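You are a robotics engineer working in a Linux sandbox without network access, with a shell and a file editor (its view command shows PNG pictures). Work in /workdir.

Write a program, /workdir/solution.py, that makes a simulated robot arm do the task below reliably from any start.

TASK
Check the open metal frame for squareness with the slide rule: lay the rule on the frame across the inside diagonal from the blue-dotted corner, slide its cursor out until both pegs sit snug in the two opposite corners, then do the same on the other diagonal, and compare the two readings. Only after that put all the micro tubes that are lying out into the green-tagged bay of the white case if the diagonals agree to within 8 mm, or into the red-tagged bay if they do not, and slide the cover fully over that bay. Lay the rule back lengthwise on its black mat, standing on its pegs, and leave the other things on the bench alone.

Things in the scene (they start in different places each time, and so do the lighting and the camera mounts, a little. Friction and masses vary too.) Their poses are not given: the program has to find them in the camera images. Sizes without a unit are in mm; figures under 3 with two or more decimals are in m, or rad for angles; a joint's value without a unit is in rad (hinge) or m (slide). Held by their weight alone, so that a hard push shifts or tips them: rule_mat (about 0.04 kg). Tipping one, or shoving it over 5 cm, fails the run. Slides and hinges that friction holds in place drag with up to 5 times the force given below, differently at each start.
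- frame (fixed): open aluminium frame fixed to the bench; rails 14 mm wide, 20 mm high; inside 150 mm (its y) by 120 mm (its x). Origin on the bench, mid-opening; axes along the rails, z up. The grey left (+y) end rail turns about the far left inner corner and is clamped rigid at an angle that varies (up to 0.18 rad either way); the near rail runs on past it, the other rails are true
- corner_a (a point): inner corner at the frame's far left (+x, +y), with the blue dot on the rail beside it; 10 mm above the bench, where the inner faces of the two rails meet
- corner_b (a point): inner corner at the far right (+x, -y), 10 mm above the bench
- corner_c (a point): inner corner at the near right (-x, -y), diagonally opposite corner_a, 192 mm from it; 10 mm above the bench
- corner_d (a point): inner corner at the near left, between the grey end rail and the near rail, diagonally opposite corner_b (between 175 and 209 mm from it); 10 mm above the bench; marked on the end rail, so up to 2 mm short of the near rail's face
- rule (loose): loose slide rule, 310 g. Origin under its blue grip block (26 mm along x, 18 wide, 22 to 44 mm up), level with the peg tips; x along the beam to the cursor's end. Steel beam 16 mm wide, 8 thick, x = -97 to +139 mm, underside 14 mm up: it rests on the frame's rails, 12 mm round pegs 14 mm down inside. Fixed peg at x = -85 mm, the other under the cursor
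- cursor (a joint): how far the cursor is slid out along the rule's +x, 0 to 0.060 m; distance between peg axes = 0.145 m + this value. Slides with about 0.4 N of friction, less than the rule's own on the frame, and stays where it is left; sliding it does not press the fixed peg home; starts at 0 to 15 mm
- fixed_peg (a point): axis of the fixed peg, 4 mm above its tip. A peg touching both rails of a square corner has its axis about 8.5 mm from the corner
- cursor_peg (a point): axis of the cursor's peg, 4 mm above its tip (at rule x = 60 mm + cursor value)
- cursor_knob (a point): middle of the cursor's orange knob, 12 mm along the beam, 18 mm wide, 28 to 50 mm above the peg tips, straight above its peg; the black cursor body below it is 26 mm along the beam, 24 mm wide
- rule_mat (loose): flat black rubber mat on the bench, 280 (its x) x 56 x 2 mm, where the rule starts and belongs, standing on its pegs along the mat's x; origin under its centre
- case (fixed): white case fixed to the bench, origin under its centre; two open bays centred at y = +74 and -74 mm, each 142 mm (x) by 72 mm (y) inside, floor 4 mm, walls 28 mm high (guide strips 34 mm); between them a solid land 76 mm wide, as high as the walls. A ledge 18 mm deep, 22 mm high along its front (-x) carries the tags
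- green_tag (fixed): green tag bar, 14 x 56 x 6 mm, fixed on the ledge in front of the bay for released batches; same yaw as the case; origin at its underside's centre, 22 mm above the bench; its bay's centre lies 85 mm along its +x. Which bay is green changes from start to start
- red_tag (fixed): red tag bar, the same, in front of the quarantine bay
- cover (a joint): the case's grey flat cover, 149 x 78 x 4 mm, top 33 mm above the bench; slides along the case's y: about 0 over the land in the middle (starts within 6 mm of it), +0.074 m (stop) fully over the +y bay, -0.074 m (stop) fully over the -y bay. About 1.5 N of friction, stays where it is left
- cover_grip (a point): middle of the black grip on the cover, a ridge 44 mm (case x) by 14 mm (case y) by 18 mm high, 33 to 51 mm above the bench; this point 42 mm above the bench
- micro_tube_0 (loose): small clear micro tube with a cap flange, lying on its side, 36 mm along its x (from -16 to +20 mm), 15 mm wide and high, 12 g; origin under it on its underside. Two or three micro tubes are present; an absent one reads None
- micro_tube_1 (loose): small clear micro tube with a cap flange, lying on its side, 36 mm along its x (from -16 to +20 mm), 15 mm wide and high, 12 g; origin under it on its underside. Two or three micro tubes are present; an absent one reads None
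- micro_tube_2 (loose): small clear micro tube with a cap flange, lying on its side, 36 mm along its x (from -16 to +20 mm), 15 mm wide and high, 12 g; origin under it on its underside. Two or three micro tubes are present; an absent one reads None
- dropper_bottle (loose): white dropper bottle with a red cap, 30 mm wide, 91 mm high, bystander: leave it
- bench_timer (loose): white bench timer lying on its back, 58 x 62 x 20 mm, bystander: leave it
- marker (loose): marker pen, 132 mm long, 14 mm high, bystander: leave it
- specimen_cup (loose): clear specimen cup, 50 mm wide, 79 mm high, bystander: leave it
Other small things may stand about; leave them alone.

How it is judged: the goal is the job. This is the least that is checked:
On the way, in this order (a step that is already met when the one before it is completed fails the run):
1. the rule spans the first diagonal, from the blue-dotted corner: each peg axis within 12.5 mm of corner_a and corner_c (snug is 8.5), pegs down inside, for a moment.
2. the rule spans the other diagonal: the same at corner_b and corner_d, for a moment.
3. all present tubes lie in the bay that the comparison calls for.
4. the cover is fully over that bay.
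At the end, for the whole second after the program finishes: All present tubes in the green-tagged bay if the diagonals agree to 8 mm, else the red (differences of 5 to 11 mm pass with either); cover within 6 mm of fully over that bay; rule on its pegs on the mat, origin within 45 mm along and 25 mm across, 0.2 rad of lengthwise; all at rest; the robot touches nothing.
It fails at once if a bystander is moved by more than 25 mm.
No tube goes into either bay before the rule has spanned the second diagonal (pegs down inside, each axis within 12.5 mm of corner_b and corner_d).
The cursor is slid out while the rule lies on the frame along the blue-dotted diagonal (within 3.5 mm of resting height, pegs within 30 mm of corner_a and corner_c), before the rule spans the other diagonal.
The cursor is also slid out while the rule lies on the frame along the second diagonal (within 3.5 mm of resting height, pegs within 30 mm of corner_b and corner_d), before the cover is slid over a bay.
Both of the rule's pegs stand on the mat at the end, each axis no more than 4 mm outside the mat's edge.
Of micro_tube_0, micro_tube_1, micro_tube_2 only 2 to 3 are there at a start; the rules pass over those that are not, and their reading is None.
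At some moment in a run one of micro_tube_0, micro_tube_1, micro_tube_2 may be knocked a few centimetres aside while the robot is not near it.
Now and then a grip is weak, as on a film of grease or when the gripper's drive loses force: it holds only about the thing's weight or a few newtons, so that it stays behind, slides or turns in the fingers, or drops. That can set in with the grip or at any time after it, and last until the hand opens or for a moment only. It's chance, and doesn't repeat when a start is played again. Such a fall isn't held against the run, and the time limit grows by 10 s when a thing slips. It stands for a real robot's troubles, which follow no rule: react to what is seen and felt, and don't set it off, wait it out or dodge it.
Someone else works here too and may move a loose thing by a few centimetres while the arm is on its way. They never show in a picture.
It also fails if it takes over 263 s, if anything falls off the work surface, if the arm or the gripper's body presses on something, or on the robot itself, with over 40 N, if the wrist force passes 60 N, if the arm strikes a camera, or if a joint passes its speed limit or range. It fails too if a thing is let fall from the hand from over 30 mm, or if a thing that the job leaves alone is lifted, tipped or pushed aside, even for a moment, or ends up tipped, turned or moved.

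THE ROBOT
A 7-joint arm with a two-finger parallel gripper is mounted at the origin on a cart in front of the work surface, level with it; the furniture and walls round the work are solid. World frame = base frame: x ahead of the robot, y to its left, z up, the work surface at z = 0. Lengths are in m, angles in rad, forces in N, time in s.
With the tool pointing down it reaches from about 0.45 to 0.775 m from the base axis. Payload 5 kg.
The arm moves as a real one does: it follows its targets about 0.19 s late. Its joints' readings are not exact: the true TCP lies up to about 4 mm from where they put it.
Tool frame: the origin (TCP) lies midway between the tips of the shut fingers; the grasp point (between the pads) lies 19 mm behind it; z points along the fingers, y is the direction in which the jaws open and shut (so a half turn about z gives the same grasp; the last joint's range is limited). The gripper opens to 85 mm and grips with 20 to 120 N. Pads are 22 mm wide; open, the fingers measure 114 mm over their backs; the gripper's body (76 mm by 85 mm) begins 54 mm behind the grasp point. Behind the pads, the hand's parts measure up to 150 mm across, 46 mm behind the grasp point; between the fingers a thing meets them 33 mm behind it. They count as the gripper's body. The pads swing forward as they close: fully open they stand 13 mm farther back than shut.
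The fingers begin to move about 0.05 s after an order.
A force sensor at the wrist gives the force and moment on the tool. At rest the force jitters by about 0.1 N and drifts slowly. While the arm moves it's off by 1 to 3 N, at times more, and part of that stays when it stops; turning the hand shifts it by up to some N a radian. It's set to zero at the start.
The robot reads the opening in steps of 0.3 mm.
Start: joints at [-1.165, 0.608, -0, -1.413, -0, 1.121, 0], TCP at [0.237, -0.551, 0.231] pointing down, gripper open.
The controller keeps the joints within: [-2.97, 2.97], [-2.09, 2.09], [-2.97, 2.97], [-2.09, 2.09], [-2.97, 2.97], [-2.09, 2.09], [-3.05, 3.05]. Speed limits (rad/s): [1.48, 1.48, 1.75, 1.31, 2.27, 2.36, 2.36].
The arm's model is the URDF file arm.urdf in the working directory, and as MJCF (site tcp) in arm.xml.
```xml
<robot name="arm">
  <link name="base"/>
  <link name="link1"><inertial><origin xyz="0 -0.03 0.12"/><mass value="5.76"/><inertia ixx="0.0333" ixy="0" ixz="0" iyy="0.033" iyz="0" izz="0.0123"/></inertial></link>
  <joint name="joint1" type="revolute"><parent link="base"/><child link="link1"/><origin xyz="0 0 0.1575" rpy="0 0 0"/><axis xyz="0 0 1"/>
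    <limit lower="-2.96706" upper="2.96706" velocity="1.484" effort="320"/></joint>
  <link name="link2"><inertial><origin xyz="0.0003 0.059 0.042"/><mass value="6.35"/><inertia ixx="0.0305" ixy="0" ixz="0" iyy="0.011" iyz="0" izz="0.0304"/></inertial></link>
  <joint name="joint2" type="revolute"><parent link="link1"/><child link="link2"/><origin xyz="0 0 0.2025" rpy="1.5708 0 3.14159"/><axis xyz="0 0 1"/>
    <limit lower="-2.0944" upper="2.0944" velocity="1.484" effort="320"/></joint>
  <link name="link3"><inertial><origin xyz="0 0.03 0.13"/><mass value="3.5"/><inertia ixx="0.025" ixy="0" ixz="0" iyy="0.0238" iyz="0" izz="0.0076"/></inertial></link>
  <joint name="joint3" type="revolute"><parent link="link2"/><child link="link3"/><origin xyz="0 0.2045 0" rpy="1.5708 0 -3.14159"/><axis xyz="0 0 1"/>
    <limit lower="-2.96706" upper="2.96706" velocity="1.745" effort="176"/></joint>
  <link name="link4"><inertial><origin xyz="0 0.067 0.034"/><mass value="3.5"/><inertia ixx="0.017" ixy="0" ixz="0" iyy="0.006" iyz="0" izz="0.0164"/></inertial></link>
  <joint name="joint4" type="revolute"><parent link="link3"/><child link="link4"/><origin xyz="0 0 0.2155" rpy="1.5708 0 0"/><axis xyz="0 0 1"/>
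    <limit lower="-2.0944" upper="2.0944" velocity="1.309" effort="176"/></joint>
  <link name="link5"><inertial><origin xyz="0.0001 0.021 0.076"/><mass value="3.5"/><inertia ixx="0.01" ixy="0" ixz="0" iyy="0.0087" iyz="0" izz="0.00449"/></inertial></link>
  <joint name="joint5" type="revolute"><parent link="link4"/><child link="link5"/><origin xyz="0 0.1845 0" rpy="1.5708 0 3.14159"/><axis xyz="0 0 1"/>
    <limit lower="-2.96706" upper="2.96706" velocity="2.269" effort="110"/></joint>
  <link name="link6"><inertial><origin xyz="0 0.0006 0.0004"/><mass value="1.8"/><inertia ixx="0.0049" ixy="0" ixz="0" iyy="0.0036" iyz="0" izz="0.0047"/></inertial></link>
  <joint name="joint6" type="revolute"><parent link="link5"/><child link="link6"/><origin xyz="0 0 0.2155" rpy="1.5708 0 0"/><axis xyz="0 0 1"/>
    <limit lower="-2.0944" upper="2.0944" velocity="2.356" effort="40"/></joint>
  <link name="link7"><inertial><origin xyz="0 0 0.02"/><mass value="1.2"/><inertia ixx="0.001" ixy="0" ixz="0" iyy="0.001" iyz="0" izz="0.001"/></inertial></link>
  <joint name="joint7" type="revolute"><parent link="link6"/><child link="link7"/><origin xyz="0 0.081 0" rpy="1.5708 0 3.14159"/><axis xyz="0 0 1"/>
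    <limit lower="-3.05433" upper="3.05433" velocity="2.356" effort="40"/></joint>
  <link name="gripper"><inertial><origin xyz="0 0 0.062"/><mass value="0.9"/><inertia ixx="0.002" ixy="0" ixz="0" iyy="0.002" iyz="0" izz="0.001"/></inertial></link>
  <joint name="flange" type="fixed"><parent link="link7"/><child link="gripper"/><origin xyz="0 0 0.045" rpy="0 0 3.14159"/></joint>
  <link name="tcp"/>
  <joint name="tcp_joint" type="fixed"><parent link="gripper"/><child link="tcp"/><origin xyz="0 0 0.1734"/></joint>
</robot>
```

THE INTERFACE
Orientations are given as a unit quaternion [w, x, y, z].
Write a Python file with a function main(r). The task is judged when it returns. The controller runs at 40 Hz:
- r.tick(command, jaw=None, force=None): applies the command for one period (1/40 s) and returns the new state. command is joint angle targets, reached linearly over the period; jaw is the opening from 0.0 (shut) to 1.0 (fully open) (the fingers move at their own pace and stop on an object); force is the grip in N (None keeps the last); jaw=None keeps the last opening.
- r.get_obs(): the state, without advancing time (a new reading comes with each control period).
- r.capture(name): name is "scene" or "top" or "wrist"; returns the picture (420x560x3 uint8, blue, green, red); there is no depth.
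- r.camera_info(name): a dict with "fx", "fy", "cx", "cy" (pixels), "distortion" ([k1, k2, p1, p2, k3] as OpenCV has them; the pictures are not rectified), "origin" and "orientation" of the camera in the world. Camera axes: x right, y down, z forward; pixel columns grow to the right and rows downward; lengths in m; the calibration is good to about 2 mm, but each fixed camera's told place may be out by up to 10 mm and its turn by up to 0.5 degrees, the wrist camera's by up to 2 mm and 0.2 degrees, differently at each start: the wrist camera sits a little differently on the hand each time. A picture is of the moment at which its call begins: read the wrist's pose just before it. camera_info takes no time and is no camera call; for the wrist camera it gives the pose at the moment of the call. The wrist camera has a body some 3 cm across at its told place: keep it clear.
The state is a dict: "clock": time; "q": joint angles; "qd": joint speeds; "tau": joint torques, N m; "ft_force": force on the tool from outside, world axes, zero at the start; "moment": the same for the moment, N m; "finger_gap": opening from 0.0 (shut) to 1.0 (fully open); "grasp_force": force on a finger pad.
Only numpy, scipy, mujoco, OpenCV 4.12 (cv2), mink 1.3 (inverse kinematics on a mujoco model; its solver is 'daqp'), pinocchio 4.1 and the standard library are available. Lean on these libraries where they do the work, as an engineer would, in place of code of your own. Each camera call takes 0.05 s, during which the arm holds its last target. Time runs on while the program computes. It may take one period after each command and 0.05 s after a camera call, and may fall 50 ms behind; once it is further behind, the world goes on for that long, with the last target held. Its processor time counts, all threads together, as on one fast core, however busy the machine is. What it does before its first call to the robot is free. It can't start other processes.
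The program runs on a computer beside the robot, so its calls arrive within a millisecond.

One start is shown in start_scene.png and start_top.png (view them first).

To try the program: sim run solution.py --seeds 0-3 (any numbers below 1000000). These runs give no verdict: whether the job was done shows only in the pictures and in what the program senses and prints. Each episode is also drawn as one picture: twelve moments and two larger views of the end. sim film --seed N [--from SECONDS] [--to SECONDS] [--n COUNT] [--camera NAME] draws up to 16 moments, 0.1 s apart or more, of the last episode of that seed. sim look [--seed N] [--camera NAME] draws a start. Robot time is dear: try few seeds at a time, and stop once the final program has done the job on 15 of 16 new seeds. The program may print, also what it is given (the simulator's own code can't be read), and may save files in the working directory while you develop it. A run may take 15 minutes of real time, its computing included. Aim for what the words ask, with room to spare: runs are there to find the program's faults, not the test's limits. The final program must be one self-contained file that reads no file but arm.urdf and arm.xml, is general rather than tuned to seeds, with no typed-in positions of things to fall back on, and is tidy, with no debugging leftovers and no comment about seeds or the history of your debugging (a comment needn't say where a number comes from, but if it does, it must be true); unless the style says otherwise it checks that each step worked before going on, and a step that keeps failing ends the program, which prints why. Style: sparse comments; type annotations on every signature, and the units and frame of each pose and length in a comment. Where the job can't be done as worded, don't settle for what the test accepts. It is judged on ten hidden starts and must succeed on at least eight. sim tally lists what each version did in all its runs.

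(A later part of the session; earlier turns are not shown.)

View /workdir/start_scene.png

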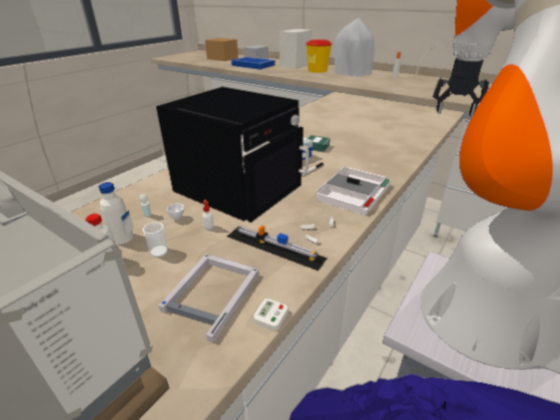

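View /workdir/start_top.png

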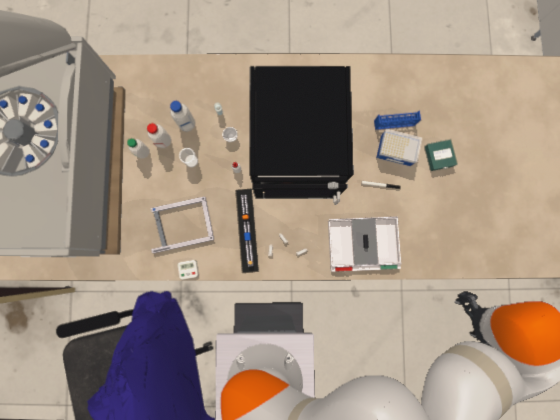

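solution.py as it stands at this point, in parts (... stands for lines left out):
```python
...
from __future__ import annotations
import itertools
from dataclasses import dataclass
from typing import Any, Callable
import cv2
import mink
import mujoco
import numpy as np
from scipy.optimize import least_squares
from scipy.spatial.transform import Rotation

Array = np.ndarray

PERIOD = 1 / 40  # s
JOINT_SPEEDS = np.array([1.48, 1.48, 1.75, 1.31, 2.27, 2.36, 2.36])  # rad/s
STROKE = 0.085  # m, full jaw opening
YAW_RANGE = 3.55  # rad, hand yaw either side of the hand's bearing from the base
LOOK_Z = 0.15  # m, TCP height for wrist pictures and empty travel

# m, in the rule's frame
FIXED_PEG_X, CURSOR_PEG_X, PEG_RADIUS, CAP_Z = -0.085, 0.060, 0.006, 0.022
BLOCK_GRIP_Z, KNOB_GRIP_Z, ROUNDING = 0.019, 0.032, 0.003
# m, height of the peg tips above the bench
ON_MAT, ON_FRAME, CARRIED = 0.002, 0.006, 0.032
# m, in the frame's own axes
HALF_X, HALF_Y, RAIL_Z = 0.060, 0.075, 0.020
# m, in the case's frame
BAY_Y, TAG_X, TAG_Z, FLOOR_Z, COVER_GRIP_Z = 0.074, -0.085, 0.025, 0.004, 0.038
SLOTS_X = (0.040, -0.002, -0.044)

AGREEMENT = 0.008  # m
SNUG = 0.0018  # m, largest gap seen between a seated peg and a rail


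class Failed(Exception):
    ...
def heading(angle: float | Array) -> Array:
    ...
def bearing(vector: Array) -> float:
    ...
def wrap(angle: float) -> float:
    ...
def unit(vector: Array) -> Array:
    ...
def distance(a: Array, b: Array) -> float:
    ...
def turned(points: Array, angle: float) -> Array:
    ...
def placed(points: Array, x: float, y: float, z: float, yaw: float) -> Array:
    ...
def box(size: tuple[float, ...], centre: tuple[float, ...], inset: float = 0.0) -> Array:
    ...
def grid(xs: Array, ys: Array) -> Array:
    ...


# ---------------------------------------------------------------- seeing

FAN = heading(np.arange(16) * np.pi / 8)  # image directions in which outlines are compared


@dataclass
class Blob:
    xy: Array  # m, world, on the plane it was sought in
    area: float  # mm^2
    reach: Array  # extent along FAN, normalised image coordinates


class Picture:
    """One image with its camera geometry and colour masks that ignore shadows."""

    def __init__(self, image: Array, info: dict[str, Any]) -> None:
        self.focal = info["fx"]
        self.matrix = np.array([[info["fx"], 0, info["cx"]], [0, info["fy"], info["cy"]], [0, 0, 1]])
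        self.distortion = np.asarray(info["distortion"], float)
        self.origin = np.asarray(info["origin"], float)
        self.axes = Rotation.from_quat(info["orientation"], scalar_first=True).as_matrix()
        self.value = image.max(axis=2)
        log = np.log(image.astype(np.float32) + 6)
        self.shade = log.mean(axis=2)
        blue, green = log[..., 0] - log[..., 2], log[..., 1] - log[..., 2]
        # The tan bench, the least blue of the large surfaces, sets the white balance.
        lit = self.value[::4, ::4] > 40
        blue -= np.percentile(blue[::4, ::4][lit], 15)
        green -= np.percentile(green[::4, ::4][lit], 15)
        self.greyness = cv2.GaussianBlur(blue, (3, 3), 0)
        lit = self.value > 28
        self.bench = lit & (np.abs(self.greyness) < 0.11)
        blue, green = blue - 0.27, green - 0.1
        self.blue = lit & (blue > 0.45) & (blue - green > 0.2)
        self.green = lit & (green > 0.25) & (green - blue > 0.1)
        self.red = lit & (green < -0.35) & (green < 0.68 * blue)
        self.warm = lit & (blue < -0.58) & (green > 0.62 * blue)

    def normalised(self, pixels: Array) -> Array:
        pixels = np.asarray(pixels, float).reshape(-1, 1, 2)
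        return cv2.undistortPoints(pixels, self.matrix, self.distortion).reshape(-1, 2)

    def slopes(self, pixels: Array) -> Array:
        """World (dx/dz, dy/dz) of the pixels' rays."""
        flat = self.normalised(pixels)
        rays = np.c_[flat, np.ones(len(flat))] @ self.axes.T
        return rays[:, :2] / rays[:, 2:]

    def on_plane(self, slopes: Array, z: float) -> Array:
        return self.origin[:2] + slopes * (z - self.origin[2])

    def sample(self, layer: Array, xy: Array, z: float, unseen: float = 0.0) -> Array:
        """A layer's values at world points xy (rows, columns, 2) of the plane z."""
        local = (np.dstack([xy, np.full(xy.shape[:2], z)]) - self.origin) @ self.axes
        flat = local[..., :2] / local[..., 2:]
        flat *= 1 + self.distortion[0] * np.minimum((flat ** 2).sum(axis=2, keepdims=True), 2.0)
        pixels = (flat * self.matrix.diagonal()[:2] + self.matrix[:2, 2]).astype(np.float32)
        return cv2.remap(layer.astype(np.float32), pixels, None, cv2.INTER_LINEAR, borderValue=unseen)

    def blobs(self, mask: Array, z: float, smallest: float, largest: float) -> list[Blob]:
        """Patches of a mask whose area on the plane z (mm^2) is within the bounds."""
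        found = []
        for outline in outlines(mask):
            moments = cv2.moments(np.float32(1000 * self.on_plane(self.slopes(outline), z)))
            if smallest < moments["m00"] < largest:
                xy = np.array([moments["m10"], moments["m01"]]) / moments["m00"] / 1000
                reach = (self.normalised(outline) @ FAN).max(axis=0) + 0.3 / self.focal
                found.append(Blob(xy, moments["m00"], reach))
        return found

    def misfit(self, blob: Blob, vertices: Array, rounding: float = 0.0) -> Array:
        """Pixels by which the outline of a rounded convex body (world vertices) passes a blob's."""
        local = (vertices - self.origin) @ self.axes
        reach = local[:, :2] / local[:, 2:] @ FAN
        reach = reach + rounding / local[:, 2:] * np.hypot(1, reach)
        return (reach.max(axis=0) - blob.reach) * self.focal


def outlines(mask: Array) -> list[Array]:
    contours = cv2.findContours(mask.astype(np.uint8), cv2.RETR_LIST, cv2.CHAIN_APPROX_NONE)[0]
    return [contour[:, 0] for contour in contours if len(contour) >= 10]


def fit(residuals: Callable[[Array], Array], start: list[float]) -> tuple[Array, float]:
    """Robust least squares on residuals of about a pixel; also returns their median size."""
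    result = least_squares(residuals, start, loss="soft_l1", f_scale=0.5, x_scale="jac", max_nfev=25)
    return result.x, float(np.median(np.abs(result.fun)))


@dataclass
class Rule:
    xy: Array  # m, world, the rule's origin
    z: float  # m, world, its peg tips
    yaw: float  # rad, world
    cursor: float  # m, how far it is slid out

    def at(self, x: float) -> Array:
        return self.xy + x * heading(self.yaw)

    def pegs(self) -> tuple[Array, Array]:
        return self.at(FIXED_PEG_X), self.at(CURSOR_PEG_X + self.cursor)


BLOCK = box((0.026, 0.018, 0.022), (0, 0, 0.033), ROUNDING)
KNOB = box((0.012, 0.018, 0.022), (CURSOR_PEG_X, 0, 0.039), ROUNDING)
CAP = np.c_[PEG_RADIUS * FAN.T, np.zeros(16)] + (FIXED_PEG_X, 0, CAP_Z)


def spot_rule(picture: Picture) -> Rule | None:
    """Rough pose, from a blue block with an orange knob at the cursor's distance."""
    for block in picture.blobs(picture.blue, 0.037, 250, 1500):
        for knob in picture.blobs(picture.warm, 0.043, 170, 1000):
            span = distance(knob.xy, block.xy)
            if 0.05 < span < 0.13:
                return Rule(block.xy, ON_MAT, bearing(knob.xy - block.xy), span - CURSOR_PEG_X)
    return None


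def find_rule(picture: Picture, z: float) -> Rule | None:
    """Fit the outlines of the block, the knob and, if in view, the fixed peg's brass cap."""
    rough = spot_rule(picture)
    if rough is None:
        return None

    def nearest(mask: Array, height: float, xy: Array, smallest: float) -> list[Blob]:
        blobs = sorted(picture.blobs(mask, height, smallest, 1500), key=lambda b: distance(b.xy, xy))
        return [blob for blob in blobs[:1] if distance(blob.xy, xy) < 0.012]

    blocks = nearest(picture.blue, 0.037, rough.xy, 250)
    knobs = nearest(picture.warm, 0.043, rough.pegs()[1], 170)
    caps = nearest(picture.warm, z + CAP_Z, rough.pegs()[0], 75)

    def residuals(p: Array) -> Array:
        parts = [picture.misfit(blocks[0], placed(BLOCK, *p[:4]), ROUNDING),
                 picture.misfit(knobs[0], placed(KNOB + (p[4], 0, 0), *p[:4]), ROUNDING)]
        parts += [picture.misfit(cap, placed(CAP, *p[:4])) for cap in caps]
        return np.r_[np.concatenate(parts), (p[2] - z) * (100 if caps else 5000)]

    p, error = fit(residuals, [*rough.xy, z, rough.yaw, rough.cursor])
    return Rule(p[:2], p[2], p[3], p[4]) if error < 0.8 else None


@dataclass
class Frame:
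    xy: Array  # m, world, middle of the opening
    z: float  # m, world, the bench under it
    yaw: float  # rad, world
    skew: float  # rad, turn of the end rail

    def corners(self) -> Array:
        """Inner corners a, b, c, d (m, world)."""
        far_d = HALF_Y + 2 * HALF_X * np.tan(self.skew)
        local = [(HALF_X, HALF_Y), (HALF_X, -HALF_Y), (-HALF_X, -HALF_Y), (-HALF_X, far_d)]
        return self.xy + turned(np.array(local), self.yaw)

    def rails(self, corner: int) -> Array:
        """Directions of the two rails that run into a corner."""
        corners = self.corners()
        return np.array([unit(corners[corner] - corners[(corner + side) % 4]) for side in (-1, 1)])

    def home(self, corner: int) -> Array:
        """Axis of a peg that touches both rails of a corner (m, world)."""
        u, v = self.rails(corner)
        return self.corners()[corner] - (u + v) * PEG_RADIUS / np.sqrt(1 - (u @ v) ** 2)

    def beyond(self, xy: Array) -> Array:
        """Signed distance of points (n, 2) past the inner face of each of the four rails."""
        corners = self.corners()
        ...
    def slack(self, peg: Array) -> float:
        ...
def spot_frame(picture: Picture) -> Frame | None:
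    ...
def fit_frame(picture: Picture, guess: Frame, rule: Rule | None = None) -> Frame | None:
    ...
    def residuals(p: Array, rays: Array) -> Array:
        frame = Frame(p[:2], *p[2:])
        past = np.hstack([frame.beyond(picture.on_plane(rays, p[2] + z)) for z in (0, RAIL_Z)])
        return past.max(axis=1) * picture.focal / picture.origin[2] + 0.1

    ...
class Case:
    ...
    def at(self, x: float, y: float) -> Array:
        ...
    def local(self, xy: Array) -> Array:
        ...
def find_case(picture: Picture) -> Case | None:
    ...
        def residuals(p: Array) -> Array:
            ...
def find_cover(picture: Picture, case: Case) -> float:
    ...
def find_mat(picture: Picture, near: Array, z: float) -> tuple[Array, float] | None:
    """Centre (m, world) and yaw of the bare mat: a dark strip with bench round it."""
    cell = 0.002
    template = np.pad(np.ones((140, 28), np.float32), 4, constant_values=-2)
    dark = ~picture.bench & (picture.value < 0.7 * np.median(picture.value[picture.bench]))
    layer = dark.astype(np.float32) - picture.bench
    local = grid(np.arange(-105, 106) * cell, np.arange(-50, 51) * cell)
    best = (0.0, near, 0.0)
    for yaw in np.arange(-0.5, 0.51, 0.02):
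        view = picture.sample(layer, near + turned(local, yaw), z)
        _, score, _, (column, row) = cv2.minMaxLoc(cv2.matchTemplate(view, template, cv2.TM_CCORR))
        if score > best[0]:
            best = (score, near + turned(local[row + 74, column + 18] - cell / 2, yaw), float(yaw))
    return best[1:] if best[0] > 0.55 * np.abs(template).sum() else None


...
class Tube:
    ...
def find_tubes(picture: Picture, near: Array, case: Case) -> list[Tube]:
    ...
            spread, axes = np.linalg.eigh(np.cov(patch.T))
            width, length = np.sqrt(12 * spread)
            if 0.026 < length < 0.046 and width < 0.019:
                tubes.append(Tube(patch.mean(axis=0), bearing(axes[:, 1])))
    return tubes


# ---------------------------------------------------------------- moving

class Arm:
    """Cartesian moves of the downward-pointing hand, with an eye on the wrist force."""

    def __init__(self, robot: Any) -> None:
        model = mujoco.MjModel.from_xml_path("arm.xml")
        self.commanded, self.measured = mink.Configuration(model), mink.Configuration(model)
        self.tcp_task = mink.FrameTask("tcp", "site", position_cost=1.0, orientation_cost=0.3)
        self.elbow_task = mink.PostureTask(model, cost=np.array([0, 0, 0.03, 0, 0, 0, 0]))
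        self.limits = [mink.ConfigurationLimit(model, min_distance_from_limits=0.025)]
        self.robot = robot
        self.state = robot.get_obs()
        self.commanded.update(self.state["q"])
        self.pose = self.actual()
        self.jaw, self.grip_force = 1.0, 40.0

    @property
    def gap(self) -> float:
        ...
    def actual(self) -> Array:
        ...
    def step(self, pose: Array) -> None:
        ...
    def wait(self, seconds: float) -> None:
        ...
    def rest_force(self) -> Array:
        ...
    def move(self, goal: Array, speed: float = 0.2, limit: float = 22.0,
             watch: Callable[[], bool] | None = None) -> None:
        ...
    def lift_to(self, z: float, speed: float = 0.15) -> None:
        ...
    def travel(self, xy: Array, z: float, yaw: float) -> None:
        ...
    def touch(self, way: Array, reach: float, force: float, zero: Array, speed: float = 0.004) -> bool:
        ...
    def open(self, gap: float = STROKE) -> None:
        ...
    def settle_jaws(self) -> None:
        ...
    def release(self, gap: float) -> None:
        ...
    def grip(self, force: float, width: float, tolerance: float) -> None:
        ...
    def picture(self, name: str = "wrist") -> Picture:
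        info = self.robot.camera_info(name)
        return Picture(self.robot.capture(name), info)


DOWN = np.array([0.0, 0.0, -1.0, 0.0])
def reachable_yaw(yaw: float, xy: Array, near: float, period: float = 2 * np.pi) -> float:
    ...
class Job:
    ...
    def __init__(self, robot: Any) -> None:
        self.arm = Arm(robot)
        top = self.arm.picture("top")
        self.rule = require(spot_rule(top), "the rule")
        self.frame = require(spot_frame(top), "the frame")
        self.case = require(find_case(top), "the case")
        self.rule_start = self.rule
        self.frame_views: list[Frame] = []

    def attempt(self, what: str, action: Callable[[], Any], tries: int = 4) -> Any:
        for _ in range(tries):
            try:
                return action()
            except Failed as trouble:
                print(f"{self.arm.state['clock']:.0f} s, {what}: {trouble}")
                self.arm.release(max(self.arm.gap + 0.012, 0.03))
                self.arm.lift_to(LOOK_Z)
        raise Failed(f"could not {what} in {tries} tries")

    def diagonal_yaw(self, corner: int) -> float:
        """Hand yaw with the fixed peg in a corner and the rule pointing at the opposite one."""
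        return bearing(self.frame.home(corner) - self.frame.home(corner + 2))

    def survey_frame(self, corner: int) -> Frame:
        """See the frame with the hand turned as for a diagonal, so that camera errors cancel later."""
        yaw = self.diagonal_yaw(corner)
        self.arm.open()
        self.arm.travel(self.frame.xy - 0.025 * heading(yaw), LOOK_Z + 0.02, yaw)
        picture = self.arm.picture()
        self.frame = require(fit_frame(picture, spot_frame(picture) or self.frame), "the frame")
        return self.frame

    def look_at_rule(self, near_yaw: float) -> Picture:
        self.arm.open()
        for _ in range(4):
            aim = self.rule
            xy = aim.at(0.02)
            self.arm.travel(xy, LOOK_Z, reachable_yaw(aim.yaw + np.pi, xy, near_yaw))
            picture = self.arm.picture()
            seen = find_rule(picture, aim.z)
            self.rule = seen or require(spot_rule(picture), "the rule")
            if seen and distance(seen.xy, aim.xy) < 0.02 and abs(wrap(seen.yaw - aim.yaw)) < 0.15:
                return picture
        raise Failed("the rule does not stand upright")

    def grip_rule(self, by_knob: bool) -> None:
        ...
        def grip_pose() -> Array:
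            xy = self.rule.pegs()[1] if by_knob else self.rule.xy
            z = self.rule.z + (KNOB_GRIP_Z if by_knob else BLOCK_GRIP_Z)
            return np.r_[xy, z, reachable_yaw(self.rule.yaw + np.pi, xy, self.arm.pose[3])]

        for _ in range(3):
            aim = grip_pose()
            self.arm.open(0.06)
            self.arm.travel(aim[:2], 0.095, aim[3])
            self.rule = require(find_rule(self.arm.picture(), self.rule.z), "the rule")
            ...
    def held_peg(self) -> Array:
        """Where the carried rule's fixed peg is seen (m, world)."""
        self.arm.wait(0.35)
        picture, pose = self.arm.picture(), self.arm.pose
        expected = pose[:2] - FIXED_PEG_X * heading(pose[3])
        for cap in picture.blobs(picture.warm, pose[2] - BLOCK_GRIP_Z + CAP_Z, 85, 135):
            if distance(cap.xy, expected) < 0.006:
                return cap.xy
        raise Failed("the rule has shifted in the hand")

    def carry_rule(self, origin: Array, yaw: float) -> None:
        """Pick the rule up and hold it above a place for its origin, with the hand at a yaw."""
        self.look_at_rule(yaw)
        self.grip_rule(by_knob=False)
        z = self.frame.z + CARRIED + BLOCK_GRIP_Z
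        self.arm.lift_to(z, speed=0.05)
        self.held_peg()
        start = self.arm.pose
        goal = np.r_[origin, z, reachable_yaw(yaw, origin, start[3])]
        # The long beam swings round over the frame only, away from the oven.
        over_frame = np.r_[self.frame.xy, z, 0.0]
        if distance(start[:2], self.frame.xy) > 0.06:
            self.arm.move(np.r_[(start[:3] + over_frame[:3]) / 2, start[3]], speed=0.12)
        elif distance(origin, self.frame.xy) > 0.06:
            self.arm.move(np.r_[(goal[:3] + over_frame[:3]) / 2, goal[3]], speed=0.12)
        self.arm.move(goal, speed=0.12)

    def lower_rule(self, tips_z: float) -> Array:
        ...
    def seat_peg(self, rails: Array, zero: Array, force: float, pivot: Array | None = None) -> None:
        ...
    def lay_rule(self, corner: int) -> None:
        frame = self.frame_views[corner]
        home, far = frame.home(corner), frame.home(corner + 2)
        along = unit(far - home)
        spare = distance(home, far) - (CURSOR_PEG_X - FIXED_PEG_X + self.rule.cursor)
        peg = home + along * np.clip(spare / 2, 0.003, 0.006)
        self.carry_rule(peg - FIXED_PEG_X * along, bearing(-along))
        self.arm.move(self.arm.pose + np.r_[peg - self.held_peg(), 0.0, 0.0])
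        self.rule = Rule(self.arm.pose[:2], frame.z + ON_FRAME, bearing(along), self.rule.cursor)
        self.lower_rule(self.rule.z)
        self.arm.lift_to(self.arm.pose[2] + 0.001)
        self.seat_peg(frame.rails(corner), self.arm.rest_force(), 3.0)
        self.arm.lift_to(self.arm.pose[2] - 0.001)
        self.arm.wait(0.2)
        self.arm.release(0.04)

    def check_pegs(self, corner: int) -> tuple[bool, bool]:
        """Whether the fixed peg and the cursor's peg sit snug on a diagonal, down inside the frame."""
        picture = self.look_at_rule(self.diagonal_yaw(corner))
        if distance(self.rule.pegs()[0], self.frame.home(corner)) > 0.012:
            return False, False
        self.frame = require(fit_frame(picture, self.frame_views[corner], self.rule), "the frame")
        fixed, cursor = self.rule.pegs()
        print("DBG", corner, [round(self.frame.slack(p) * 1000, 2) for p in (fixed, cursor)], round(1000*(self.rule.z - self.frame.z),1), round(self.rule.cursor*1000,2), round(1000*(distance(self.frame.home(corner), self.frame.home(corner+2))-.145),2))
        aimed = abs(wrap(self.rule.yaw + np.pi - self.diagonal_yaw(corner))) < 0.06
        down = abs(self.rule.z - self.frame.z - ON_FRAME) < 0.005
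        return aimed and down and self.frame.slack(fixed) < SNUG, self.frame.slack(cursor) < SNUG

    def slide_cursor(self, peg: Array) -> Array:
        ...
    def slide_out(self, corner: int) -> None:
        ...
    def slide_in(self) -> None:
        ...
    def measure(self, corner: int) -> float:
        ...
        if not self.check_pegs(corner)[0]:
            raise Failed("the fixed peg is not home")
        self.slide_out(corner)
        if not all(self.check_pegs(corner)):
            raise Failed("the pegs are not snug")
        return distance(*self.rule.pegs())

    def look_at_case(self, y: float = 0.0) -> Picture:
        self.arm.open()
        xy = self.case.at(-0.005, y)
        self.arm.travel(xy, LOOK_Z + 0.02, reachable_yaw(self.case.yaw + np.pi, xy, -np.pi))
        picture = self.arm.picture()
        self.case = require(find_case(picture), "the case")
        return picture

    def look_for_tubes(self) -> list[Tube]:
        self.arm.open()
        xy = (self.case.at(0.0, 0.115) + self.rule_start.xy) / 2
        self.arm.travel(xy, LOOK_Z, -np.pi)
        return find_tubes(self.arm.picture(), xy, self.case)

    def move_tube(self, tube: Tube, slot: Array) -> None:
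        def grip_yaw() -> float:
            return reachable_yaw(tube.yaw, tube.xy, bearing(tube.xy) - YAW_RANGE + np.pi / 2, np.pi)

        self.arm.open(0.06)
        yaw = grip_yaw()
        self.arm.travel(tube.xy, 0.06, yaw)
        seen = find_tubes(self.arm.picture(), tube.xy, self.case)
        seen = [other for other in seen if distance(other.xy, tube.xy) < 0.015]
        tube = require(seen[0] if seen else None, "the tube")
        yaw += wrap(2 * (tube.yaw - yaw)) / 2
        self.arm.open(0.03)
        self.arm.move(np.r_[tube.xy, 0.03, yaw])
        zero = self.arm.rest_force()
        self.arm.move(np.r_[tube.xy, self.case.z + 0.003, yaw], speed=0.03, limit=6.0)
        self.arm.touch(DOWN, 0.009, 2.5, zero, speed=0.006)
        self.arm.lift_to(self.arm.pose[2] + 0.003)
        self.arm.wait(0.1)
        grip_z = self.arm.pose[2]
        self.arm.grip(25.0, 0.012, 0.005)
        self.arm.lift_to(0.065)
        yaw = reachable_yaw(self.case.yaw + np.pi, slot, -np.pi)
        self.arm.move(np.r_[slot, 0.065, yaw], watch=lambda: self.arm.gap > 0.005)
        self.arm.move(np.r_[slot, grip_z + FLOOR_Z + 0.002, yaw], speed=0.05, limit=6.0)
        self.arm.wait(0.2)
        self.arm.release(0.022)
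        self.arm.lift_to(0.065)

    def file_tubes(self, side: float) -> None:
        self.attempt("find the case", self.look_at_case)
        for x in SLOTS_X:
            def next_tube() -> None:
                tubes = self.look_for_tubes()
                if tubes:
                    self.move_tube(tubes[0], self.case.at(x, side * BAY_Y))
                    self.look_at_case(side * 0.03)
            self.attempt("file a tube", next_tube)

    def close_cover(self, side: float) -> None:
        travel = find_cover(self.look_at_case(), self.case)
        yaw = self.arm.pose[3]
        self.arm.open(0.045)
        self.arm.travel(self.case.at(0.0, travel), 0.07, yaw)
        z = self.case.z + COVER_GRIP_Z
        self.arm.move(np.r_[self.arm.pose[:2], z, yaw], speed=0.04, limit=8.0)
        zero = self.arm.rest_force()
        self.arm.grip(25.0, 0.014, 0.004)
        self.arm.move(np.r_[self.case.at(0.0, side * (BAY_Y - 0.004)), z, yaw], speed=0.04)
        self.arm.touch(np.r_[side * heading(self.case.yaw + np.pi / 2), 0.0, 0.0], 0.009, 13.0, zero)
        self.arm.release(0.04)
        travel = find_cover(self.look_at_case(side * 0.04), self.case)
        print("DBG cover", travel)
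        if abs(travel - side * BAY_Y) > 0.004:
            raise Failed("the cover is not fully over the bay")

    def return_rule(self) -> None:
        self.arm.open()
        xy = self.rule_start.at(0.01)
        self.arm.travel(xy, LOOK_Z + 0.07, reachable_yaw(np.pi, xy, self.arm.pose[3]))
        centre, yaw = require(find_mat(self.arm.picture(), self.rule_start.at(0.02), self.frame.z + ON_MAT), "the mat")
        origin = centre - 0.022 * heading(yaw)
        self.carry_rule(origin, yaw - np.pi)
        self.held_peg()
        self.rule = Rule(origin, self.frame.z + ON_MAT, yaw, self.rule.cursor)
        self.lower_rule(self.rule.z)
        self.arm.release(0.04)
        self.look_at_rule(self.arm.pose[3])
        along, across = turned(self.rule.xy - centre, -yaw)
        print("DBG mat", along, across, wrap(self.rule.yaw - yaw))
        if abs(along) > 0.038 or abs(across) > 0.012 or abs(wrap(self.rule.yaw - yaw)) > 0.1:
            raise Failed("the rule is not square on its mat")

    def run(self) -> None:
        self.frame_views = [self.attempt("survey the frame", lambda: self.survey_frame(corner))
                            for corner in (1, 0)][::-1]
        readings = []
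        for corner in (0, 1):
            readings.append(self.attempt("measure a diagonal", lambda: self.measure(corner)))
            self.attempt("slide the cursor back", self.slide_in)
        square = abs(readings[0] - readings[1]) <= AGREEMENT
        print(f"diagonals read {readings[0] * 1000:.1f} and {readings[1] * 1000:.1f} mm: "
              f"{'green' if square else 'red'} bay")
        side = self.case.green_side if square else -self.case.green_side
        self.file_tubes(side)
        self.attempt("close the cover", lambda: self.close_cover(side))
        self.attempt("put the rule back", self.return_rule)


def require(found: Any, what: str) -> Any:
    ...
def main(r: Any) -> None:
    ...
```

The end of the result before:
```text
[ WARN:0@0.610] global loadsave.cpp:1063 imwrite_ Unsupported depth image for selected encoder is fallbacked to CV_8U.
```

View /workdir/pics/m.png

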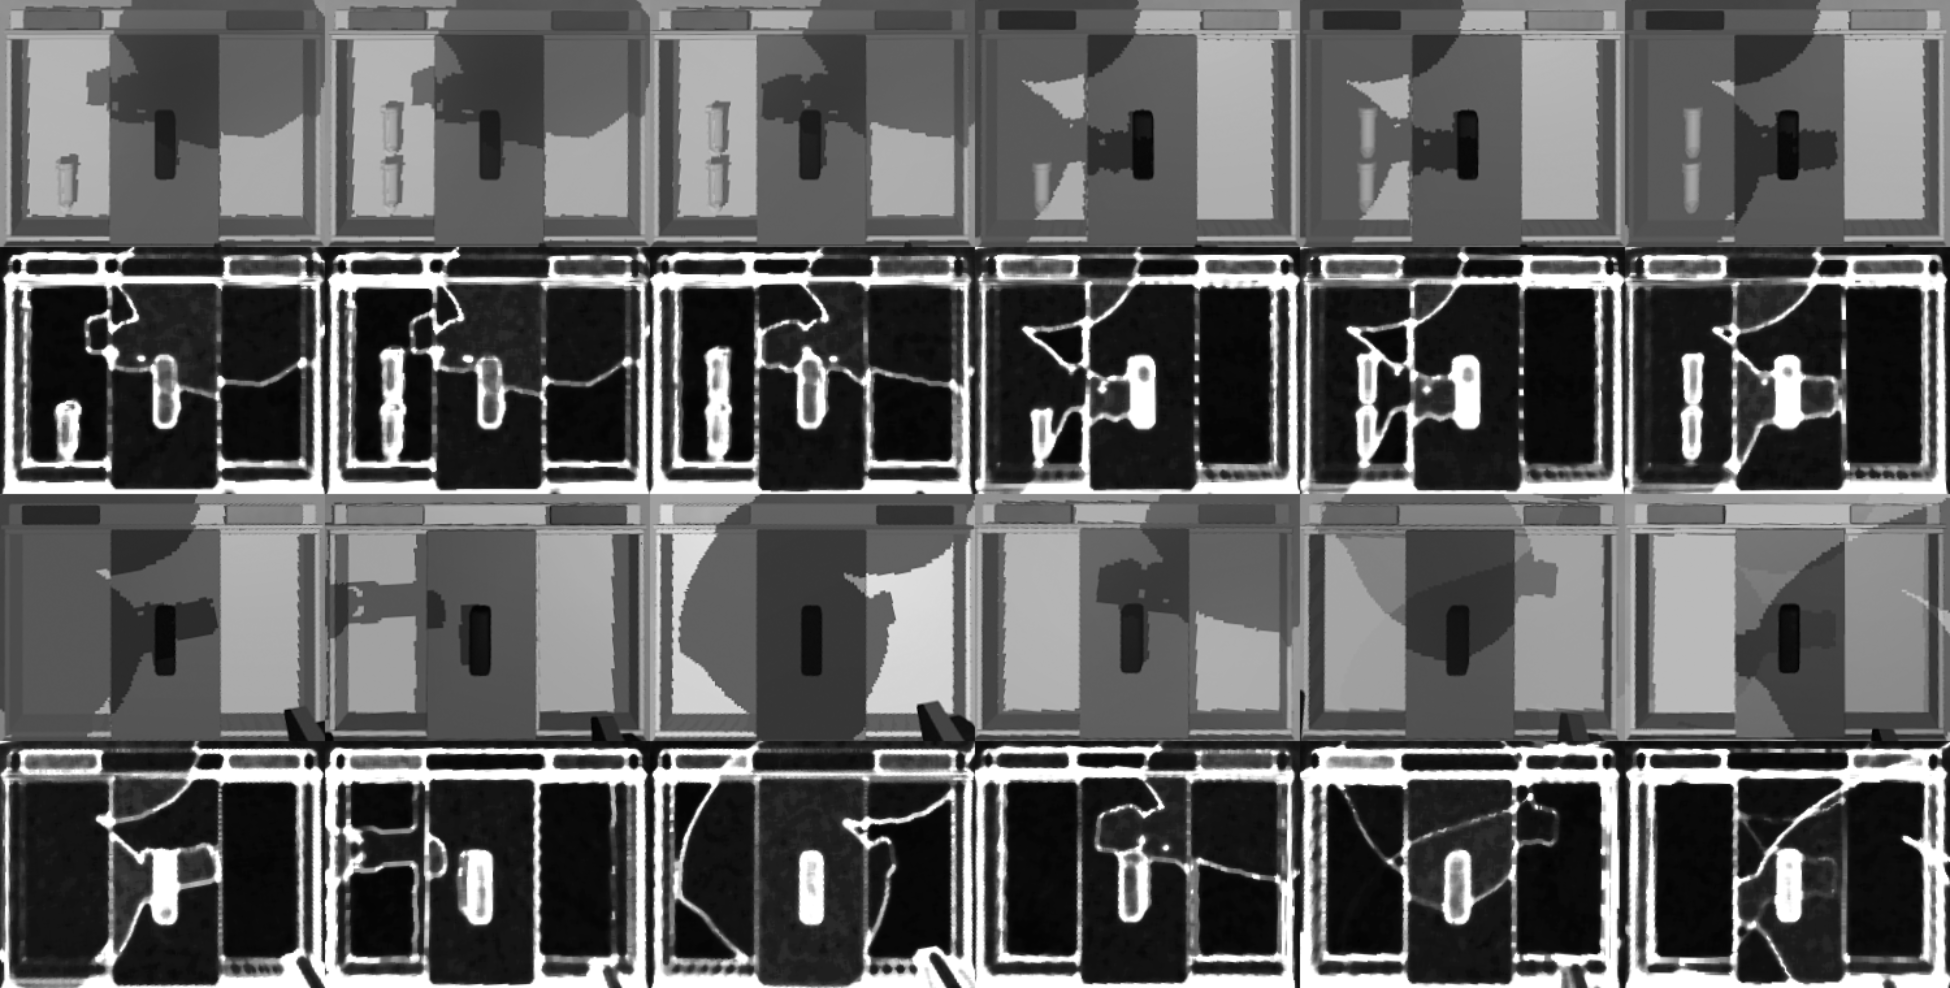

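```bash
cd /workdir; cat > dev/ed1.py <<'E'
s=open('solution.py').read()
def rep(a,b,n=1):
    global s
    assert s.count(a)>=1,a
    s=s.replace(a,b)
def between(a,b,new):
    global s
    i=s.index(a); j=s.index(b,i); s=s[:i]+new+s[j:]
rep("BLOCK_GRIP_Z, KNOB_GRIP_Z, ROUNDING = 0.019,","BLOCK_GRIP_Z, KNOB_GRIP_Z, ROUNDING = 0.010,")
rep("0.002, 0.006, 0.032","0.002, 0.006, 0.027")
rep("(blue > 0.45) & (blue - green > 0.2)","(blue > 0.45) & (blue - green > 0.2) & (green > 0.2 * blue)")
rep("picture.origin[2] + 0.1","picture.origin[2] - 0.2")
rep("        blue, green = blue - 0.27","        self.bright = self.value > 0.5 * np.percentile(self.value[self.bench], 75)\n        blue, green = blue - 0.27")
rep("    dark = ~picture.bench & (picture.value < 0.7 * np.median(picture.value[picture.bench]))\n    layer = dark.astype(np.float32) - picture.bench","    layer = (~picture.bench & ~picture.bright).astype(np.float32) - picture.bench")
between("def spot_rule","def find_rule",'''def spot_rule(picture: Picture, near: Array | None = None) -> Rule | None:
    """Rough pose, from a blue block with an orange knob at the cursor's distance."""
    pairs = itertools.product(picture.blobs(picture.blue, 0.037, 250, 1500),
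                              picture.blobs(picture.warm, 0.043, 170, 1000))
    rules = [Rule(block.xy, ON_MAT, bearing(knob.xy - block.xy), distance(knob.xy, block.xy) - CURSOR_PEG_X)
             for block, knob in pairs if 0.05 < distance(knob.xy, block.xy) < 0.13]
    return min(rules, key=lambda rule: rule.cursor if near is None else distance(rule.xy, near), default=None)


''')
rep('def find_rule(picture: Picture, z: float)','def find_rule(picture: Picture, expected: Rule)')
rep('    rough = spot_rule(picture)\n','    rough, z = spot_rule(picture, expected.xy), expected.z\n')
rep('find_rule(picture, aim.z)','find_rule(picture, aim)')
rep('require(spot_rule(picture), ','require(spot_rule(picture, aim.xy), ')
rep('find_rule(self.arm.picture(), self.rule.z)','find_rule(self.arm.picture(), self.rule)')
between("@dataclass\nclass Tube","# ---------------------------------------------------------------- moving",'''@dataclass
class Tube:
    xy: Array  # m, world, middle of its length
    z: float  # m, world, what it lies on
    yaw: float  # rad, world, either way along it

    def axis(self) -> Array:
        return self.xy + np.outer(np.linspace(-0.012, 0.012, 7), heading(self.yaw))


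def match_tubes(mask: Array, points: Array, z: float) -> list[Tube]:
    """Cover a mask, sampled on a world-aligned 1 mm grid of points, with tube shapes."""
    mask = mask.astype(np.float32)
    offsets = grid(np.arange(-24, 25), np.arange(-24, 25))
    shapes = []
    for yaw in np.arange(24) * np.pi / 24:
        along, across = np.moveaxis(np.abs(turned(offsets, -yaw)), 2, 0)
        body, surround = (along < 16) & (across < 5), (along < 23) & (across < 12)
        rim = surround & ~((along < 19) & (across < 8))
        shapes.append((body / body.sum() - 0.4 * rim / rim.sum(), yaw))
    tubes = []
    while mask.sum() > 150:
        scores = np.array([cv2.filter2D(mask, -1, shape, borderType=cv2.BORDER_CONSTANT) for shape, _ in shapes])
        turn, row, column = np.unravel_index(np.argmax(scores), scores.shape)
        if scores[turn, row, column] < 0.7:
            break
        along, across = np.moveaxis(np.abs(turned(points - points[row, column], -shapes[turn][1])), 2, 0)
        patch = (along < 0.021) & (across < 0.009) & (mask > 0)
        long_axis = np.linalg.eigh(np.cov(points[patch].T))[1][:, 1]
        tubes.append(Tube(points[patch].mean(axis=0), z, bearing(long_axis)))
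        mask[patch] = 0
    return tubes


def patch_of_bench(centre: Array, half: int) -> Array:
    steps = np.arange(-half, half + 1) * 0.001
    return centre + grid(steps, steps)


def tubes_on_bench(picture: Picture, points: Array, case: Case) -> list[Tube]:
    """Small pale things that are greyer than the bench."""
    z = case.z + 0.007
    greyness = picture.greyness * picture.bright
    greyness[FINGER_ROW:] = 0
    view = picture.sample(greyness, points, z)
    for height in (case.z, case.z + 0.03):
        seen = picture.origin[:2] + (points - picture.origin[:2]) * (picture.origin[2] - height) / (picture.origin[2] - z)
        x, y = np.moveaxis(case.local(seen), 2, 0)
        view[(-0.097 < x) & (x < 0.083) & (np.abs(y) < 0.119)] = 0
    solid = cv2.morphologyEx(np.maximum(view, 0), cv2.MORPH_TOPHAT, np.ones((35, 35), np.uint8)) > 0.06
    solid = cv2.morphologyEx(solid.astype(np.uint8), cv2.MORPH_OPEN, np.ones((5, 5), np.uint8))
    _, labels, stats, _ = cv2.connectedComponentsWithStats(solid)
    long = np.hypot(stats[:, cv2.CC_STAT_WIDTH], stats[:, cv2.CC_STAT_HEIGHT]) > 85
    x, y = np.moveaxis(case.local(points), 2, 0)
    behind_case = (x > 0.11) & (y < 0.12)
    return match_tubes((solid > 0) & ~long[labels] & ~behind_case, points, case.z)


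def tubes_on_case(picture: Picture, points: Array, case: Case, cover: float) -> list[Tube]:
    """White on white, a tube shows by its rounded shading; flat faces and shadows have none."""
    slope = np.hypot(*np.gradient(picture.shade))
    rounded = (cv2.medianBlur((slope > 0.012).astype(np.uint8), 7) > 0) & (picture.value > 70)
    rounded[FINGER_ROW:] = False
    x, y = np.moveaxis(case.local(points), 2, 0)
    on_cover = (np.abs(y - cover) < 0.04) & ((np.abs(y - cover) > 0.009) | (np.abs(x) > 0.025))
    in_bays = np.abs(np.abs(y) - BAY_Y) < 0.035
    tubes = []
    for area, z in ((on_cover, case.z + COVER_Z), (in_bays, case.z + FLOOR_Z)):
        mask = (picture.sample(rounded, points, z + 0.007) > 0.5) & area & (np.abs(x) < 0.07)
        tubes += match_tubes(mask, points, z)
    return tubes


''')
rep("BAY_Y, TAG_X, TAG_Z, FLOOR_Z, COVER_GRIP_Z = 0.074, -0.085, 0.025, 0.004, 0.038","BAY_Y, TAG_X, TAG_Z, FLOOR_Z, COVER_Z, COVER_GRIP_Z = 0.074, -0.085, 0.025, 0.004, 0.033, 0.038")
rep("LOOK_Z = 0.15","FINGER_ROW = 272  # the fingers hide parts of the wrist picture below this pixel row\nLOOK_Z = 0.15")
rep("        self.jaw, self.grip_force = 1.0, 40.0\n","        self.jaw, self.grip_force = 1.0, 40.0\n        self.camera_trim = np.zeros(2)  # m, along and to the left of the hand's heading\n")
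rep("        info = self.robot.camera_info(name)\n","""        info = dict(self.robot.camera_info(name))
        if name == "wrist":
            info["origin"] = info["origin"] + np.r_[turned(self.camera_trim, self.pose[3]), 0.0]
""")
rep("        self.frame_views: list[Frame] = []\n","        self.holding_rule = False\n")
between("    def survey_frame","    def look_at_rule",'''    def survey_frame(self) -> None:
        """See the frame with the hand turned two ways, which also shows the camera's mounting error."""
        views = []
        self.arm.open()
        for corner in (1, 0):
            yaw = self.diagonal_yaw(corner)
            self.arm.travel(self.frame.xy - 0.025 * heading(yaw), LOOK_Z, yaw)
            picture = self.arm.picture()
            self.frame = require(fit_frame(picture, spot_frame(picture) or self.frame), "the frame")
            views.append((self.frame.xy, turned(np.eye(2), yaw).T))
        (first, first_axes), (second, second_axes) = views
        trim = np.linalg.solve(second_axes - first_axes, first - second)
        if np.linalg.norm(trim) > 0.006:
            raise Failed("two views of the frame disagree")
        self.arm.camera_trim = trim
        self.frame.xy = second + second_axes @ trim
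        print("DBG trim", (trim*1000).round(2), "skew", round(self.frame.skew,3), "z", round(self.frame.z*1000,1))

''')
rep("        frame = self.frame_views[corner]\n","        frame = self.frame\n")
rep("fit_frame(picture, self.frame_views[corner], self.rule)","fit_frame(picture, self.frame, self.rule)")
between("        self.frame_views = [","        readings = []",'        self.attempt("survey the frame", self.survey_frame)\n')
rep("                self.arm.release(max(","                if self.holding_rule:\n                    self.abandon_rule()\n                self.arm.release(max(")
rep("    def diagonal_yaw",'''    def abandon_rule(self) -> None:
        """Lower a rule that is no longer held properly until it rests."""
        self.holding_rule = False
        self.arm.grip_force = 20.0
        zero = self.arm.rest_force()
        self.arm.touch(DOWN, self.arm.pose[2] - self.frame.z - 0.007, 7.0, zero, speed=0.012)

    def diagonal_yaw''')
rep("        self.grip_rule(by_knob=False)\n","        self.grip_rule(by_knob=False)\n        self.holding_rule = True\n")
rep("        self.arm.lift_to(self.arm.pose[2] - 0.001)\n        self.arm.wait(0.2)\n","        self.arm.lift_to(self.arm.pose[2] - 0.001)\n        self.arm.wait(0.2)\n        self.holding_rule = False\n")
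rep("        self.lower_rule(self.rule.z)\n        self.arm.release","        self.lower_rule(self.rule.z)\n        self.holding_rule = False\n        self.arm.release")
rep("                return cap.xy","                print('DBG cap', (turned(cap.xy-expected,-pose[3])*1000).round(1), round(cap.area))\n                return cap.xy")
rep("        self.arm.travel(xy, LOOK_Z, -np.pi)\n        return find_tubes(self.arm.picture(), xy, self.case)","        xy[0] += 0.01\n        self.arm.travel(xy, LOOK_Z + 0.02, -np.pi)\n        return tubes_on_bench(self.arm.picture(), patch_of_bench(xy, 150), self.case)")
rep("find_tubes(self.arm.picture(), tube.xy, self.case)","tubes_on_bench(self.arm.picture(), patch_of_bench(tube.xy, 70), self.case)")
rep("                    self.look_at_case(side * 0.03)\n","")
rep("        travel = find_cover(self.look_at_case(), self.case)\n","        picture = self.look_at_case()\n        travel = find_cover(picture, self.case)\n        print('DBG in case', [(self.case.local(t.xy)*1000).round() for t in tubes_on_case(picture, patch_of_bench(self.case.xy, 140), self.case, travel)])\n")
rep("                tubes = self.look_for_tubes()\n","                tubes = self.look_for_tubes()\n                print('DBG tubes', len(tubes), self.arm.state['clock'])\n")
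rep("[round(self.frame.slack(p) * 1000, 2) for","[round(float(self.frame.slack(p)) * 1000, 2) for")
open('solution.py','w').write(s)
E
python dev/ed1.py; cat > dev/t4.py <<'E'
import sys,pickle,glob,time,numpy as np
sys.path.insert(0,'.'); from solution import *
for f in sorted(glob.glob('dev/log_*.pkl')):
  log,pics=pickle.load(open(f,'rb')); print(f)
  for t,n,im,i,w in pics:
    P=Picture(im,i); t0=time.time()
    if w=='look_at_case':
        c=find_case(P); cv=find_cover(P,c); print(round(t),w,round(cv,4),[((c.local(x.xy)*1000).round().tolist(),round(x.yaw-c.yaw,2)) for x in tubes_on_case(P,patch_of_bench(c.xy,140),c,cv)],round(time.time()-t0,2))
    if w in('look_for_tubes','move_tube'):
        print(round(t),w,[((x.xy*1000).round().tolist(),round(x.yaw,2)) for x in tubes_on_bench(P,patch_of_bench(np.array([.46,-.07]),150),c)],round(time.time()-t0,2))
    if w=='return_rule': print(find_mat(P,np.array([.49,.07]),.002))
E
python dev/t4.py
```

```text
dev/log_33258.pkl
89 look_at_case 0.0015 [([-7.0, 44.0], np.float64(-3.23)), ([32.0, 43.0], np.float64(-3.14)), ([-22.0, -105.0], np.float64(-3.16)), ([18.0, -105.0], np.float64(-3.15)), ([53.0, -105.0], np.float64(-3.08))] 1.06
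91 look_for_tubes [([415.0, -113.0], -2.8), ([395.0, 21.0], -3.14), ([476.0, -69.0], -2.87)] 0.44
92 move_tube [([414.0, -113.0], -2.8)] 0.28
101 look_at_case 0.001 [([38.0, -73.0], np.float64(-3.17)), ([-52.0, -105.0], np.float64(-3.18)), ([65.0, -70.0], np.float64(1.49)), ([54.0, -105.0], np.float64(-3.03)), ([66.0, 57.0], np.float64(1.47))] 0.89
103 look_for_tubes [([395.0, 21.0], -3.13), ([476.0, -69.0], -2.87), ([318.0, 64.0], 1.61)] 0.43
104 move_tube [([394.0, 21.0], -3.14), ([475.0, -69.0], -2.85), ([320.0, 36.0], 1.72)] 0.55
114 look_at_case 0.001 [([-4.0, -74.0], np.float64(-3.14)), ([35.0, -73.0], np.float64(-3.16)), ([-52.0, -105.0], np.float64(-3.17)), ([54.0, -105.0], np.float64(-3.06))] 0.85
115 look_for_tubes [([395.0, 21.0], -3.11)] 0.31
117 look_at_case 0.0015 [([-4.0, -73.0], np.float64(-3.14)), ([51.0, -73.0], np.float64(2.93)), ([25.0, 43.0], np.float64(-3.14)), ([37.0, -104.0], np.float64(-3.14)), ([65.0, 55.0], np.float64(1.45)), ([-40.0, -105.0], np.float64(-3.15)), ([-1.0, -105.0], np.float64(-3.11))] 1.24
125 look_at_case -0.073 [] 0.33
(array([0.491, 0.059]), 4.440892098500626e-16)
(array([0.491, 0.059]), 4.440892098500626e-16)
(array([0.49077981, 0.0589822 ]), -0.019999999999999574)
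(array([0.491, 0.059]), 4.440892098500626e-16)
dev/log_84966.pkl
79 look_at_case 0.003 [] 0.33
81 look_for_tubes [([397.0, -46.0], -3.06), ([422.0, -123.0], 1.31)] 0.46
82 move_tube [([397.0, -45.0], -3.07), ([419.0, -130.0], 1.53)] 0.29
92 look_at_case 0.0025 [([42.0, -74.0], np.float64(3.16))] 0.42
94 look_for_tubes [([422.0, -123.0], 1.3), ([326.0, 63.0], 1.59)] 0.49
96 move_tube [([418.0, -122.0], 1.31), ([318.0, -106.0], 1.64), ([318.0, -208.0], 1.75)] 0.58
105 look_at_case 0.0025 [([-1.0, -73.0], np.float64(3.11)), ([40.0, -74.0], np.float64(3.15)), ([-53.0, 104.0], np.float64(3.21)), ([32.0, 105.0], np.float64(3.14))] 0.9
107 look_for_tubes [([326.0, 63.0], 1.6)] 0.31
108 look_at_case 0.003 [([0.0, -73.0], np.float64(3.15)), ([40.0, -74.0], np.float64(3.13))] 0.54
117 look_at_case -0.073 [([53.0, 104.0], np.float64(3.07))] 0.47
(array([0.48970383, 0.07706486]), -0.09999999999999964)
```

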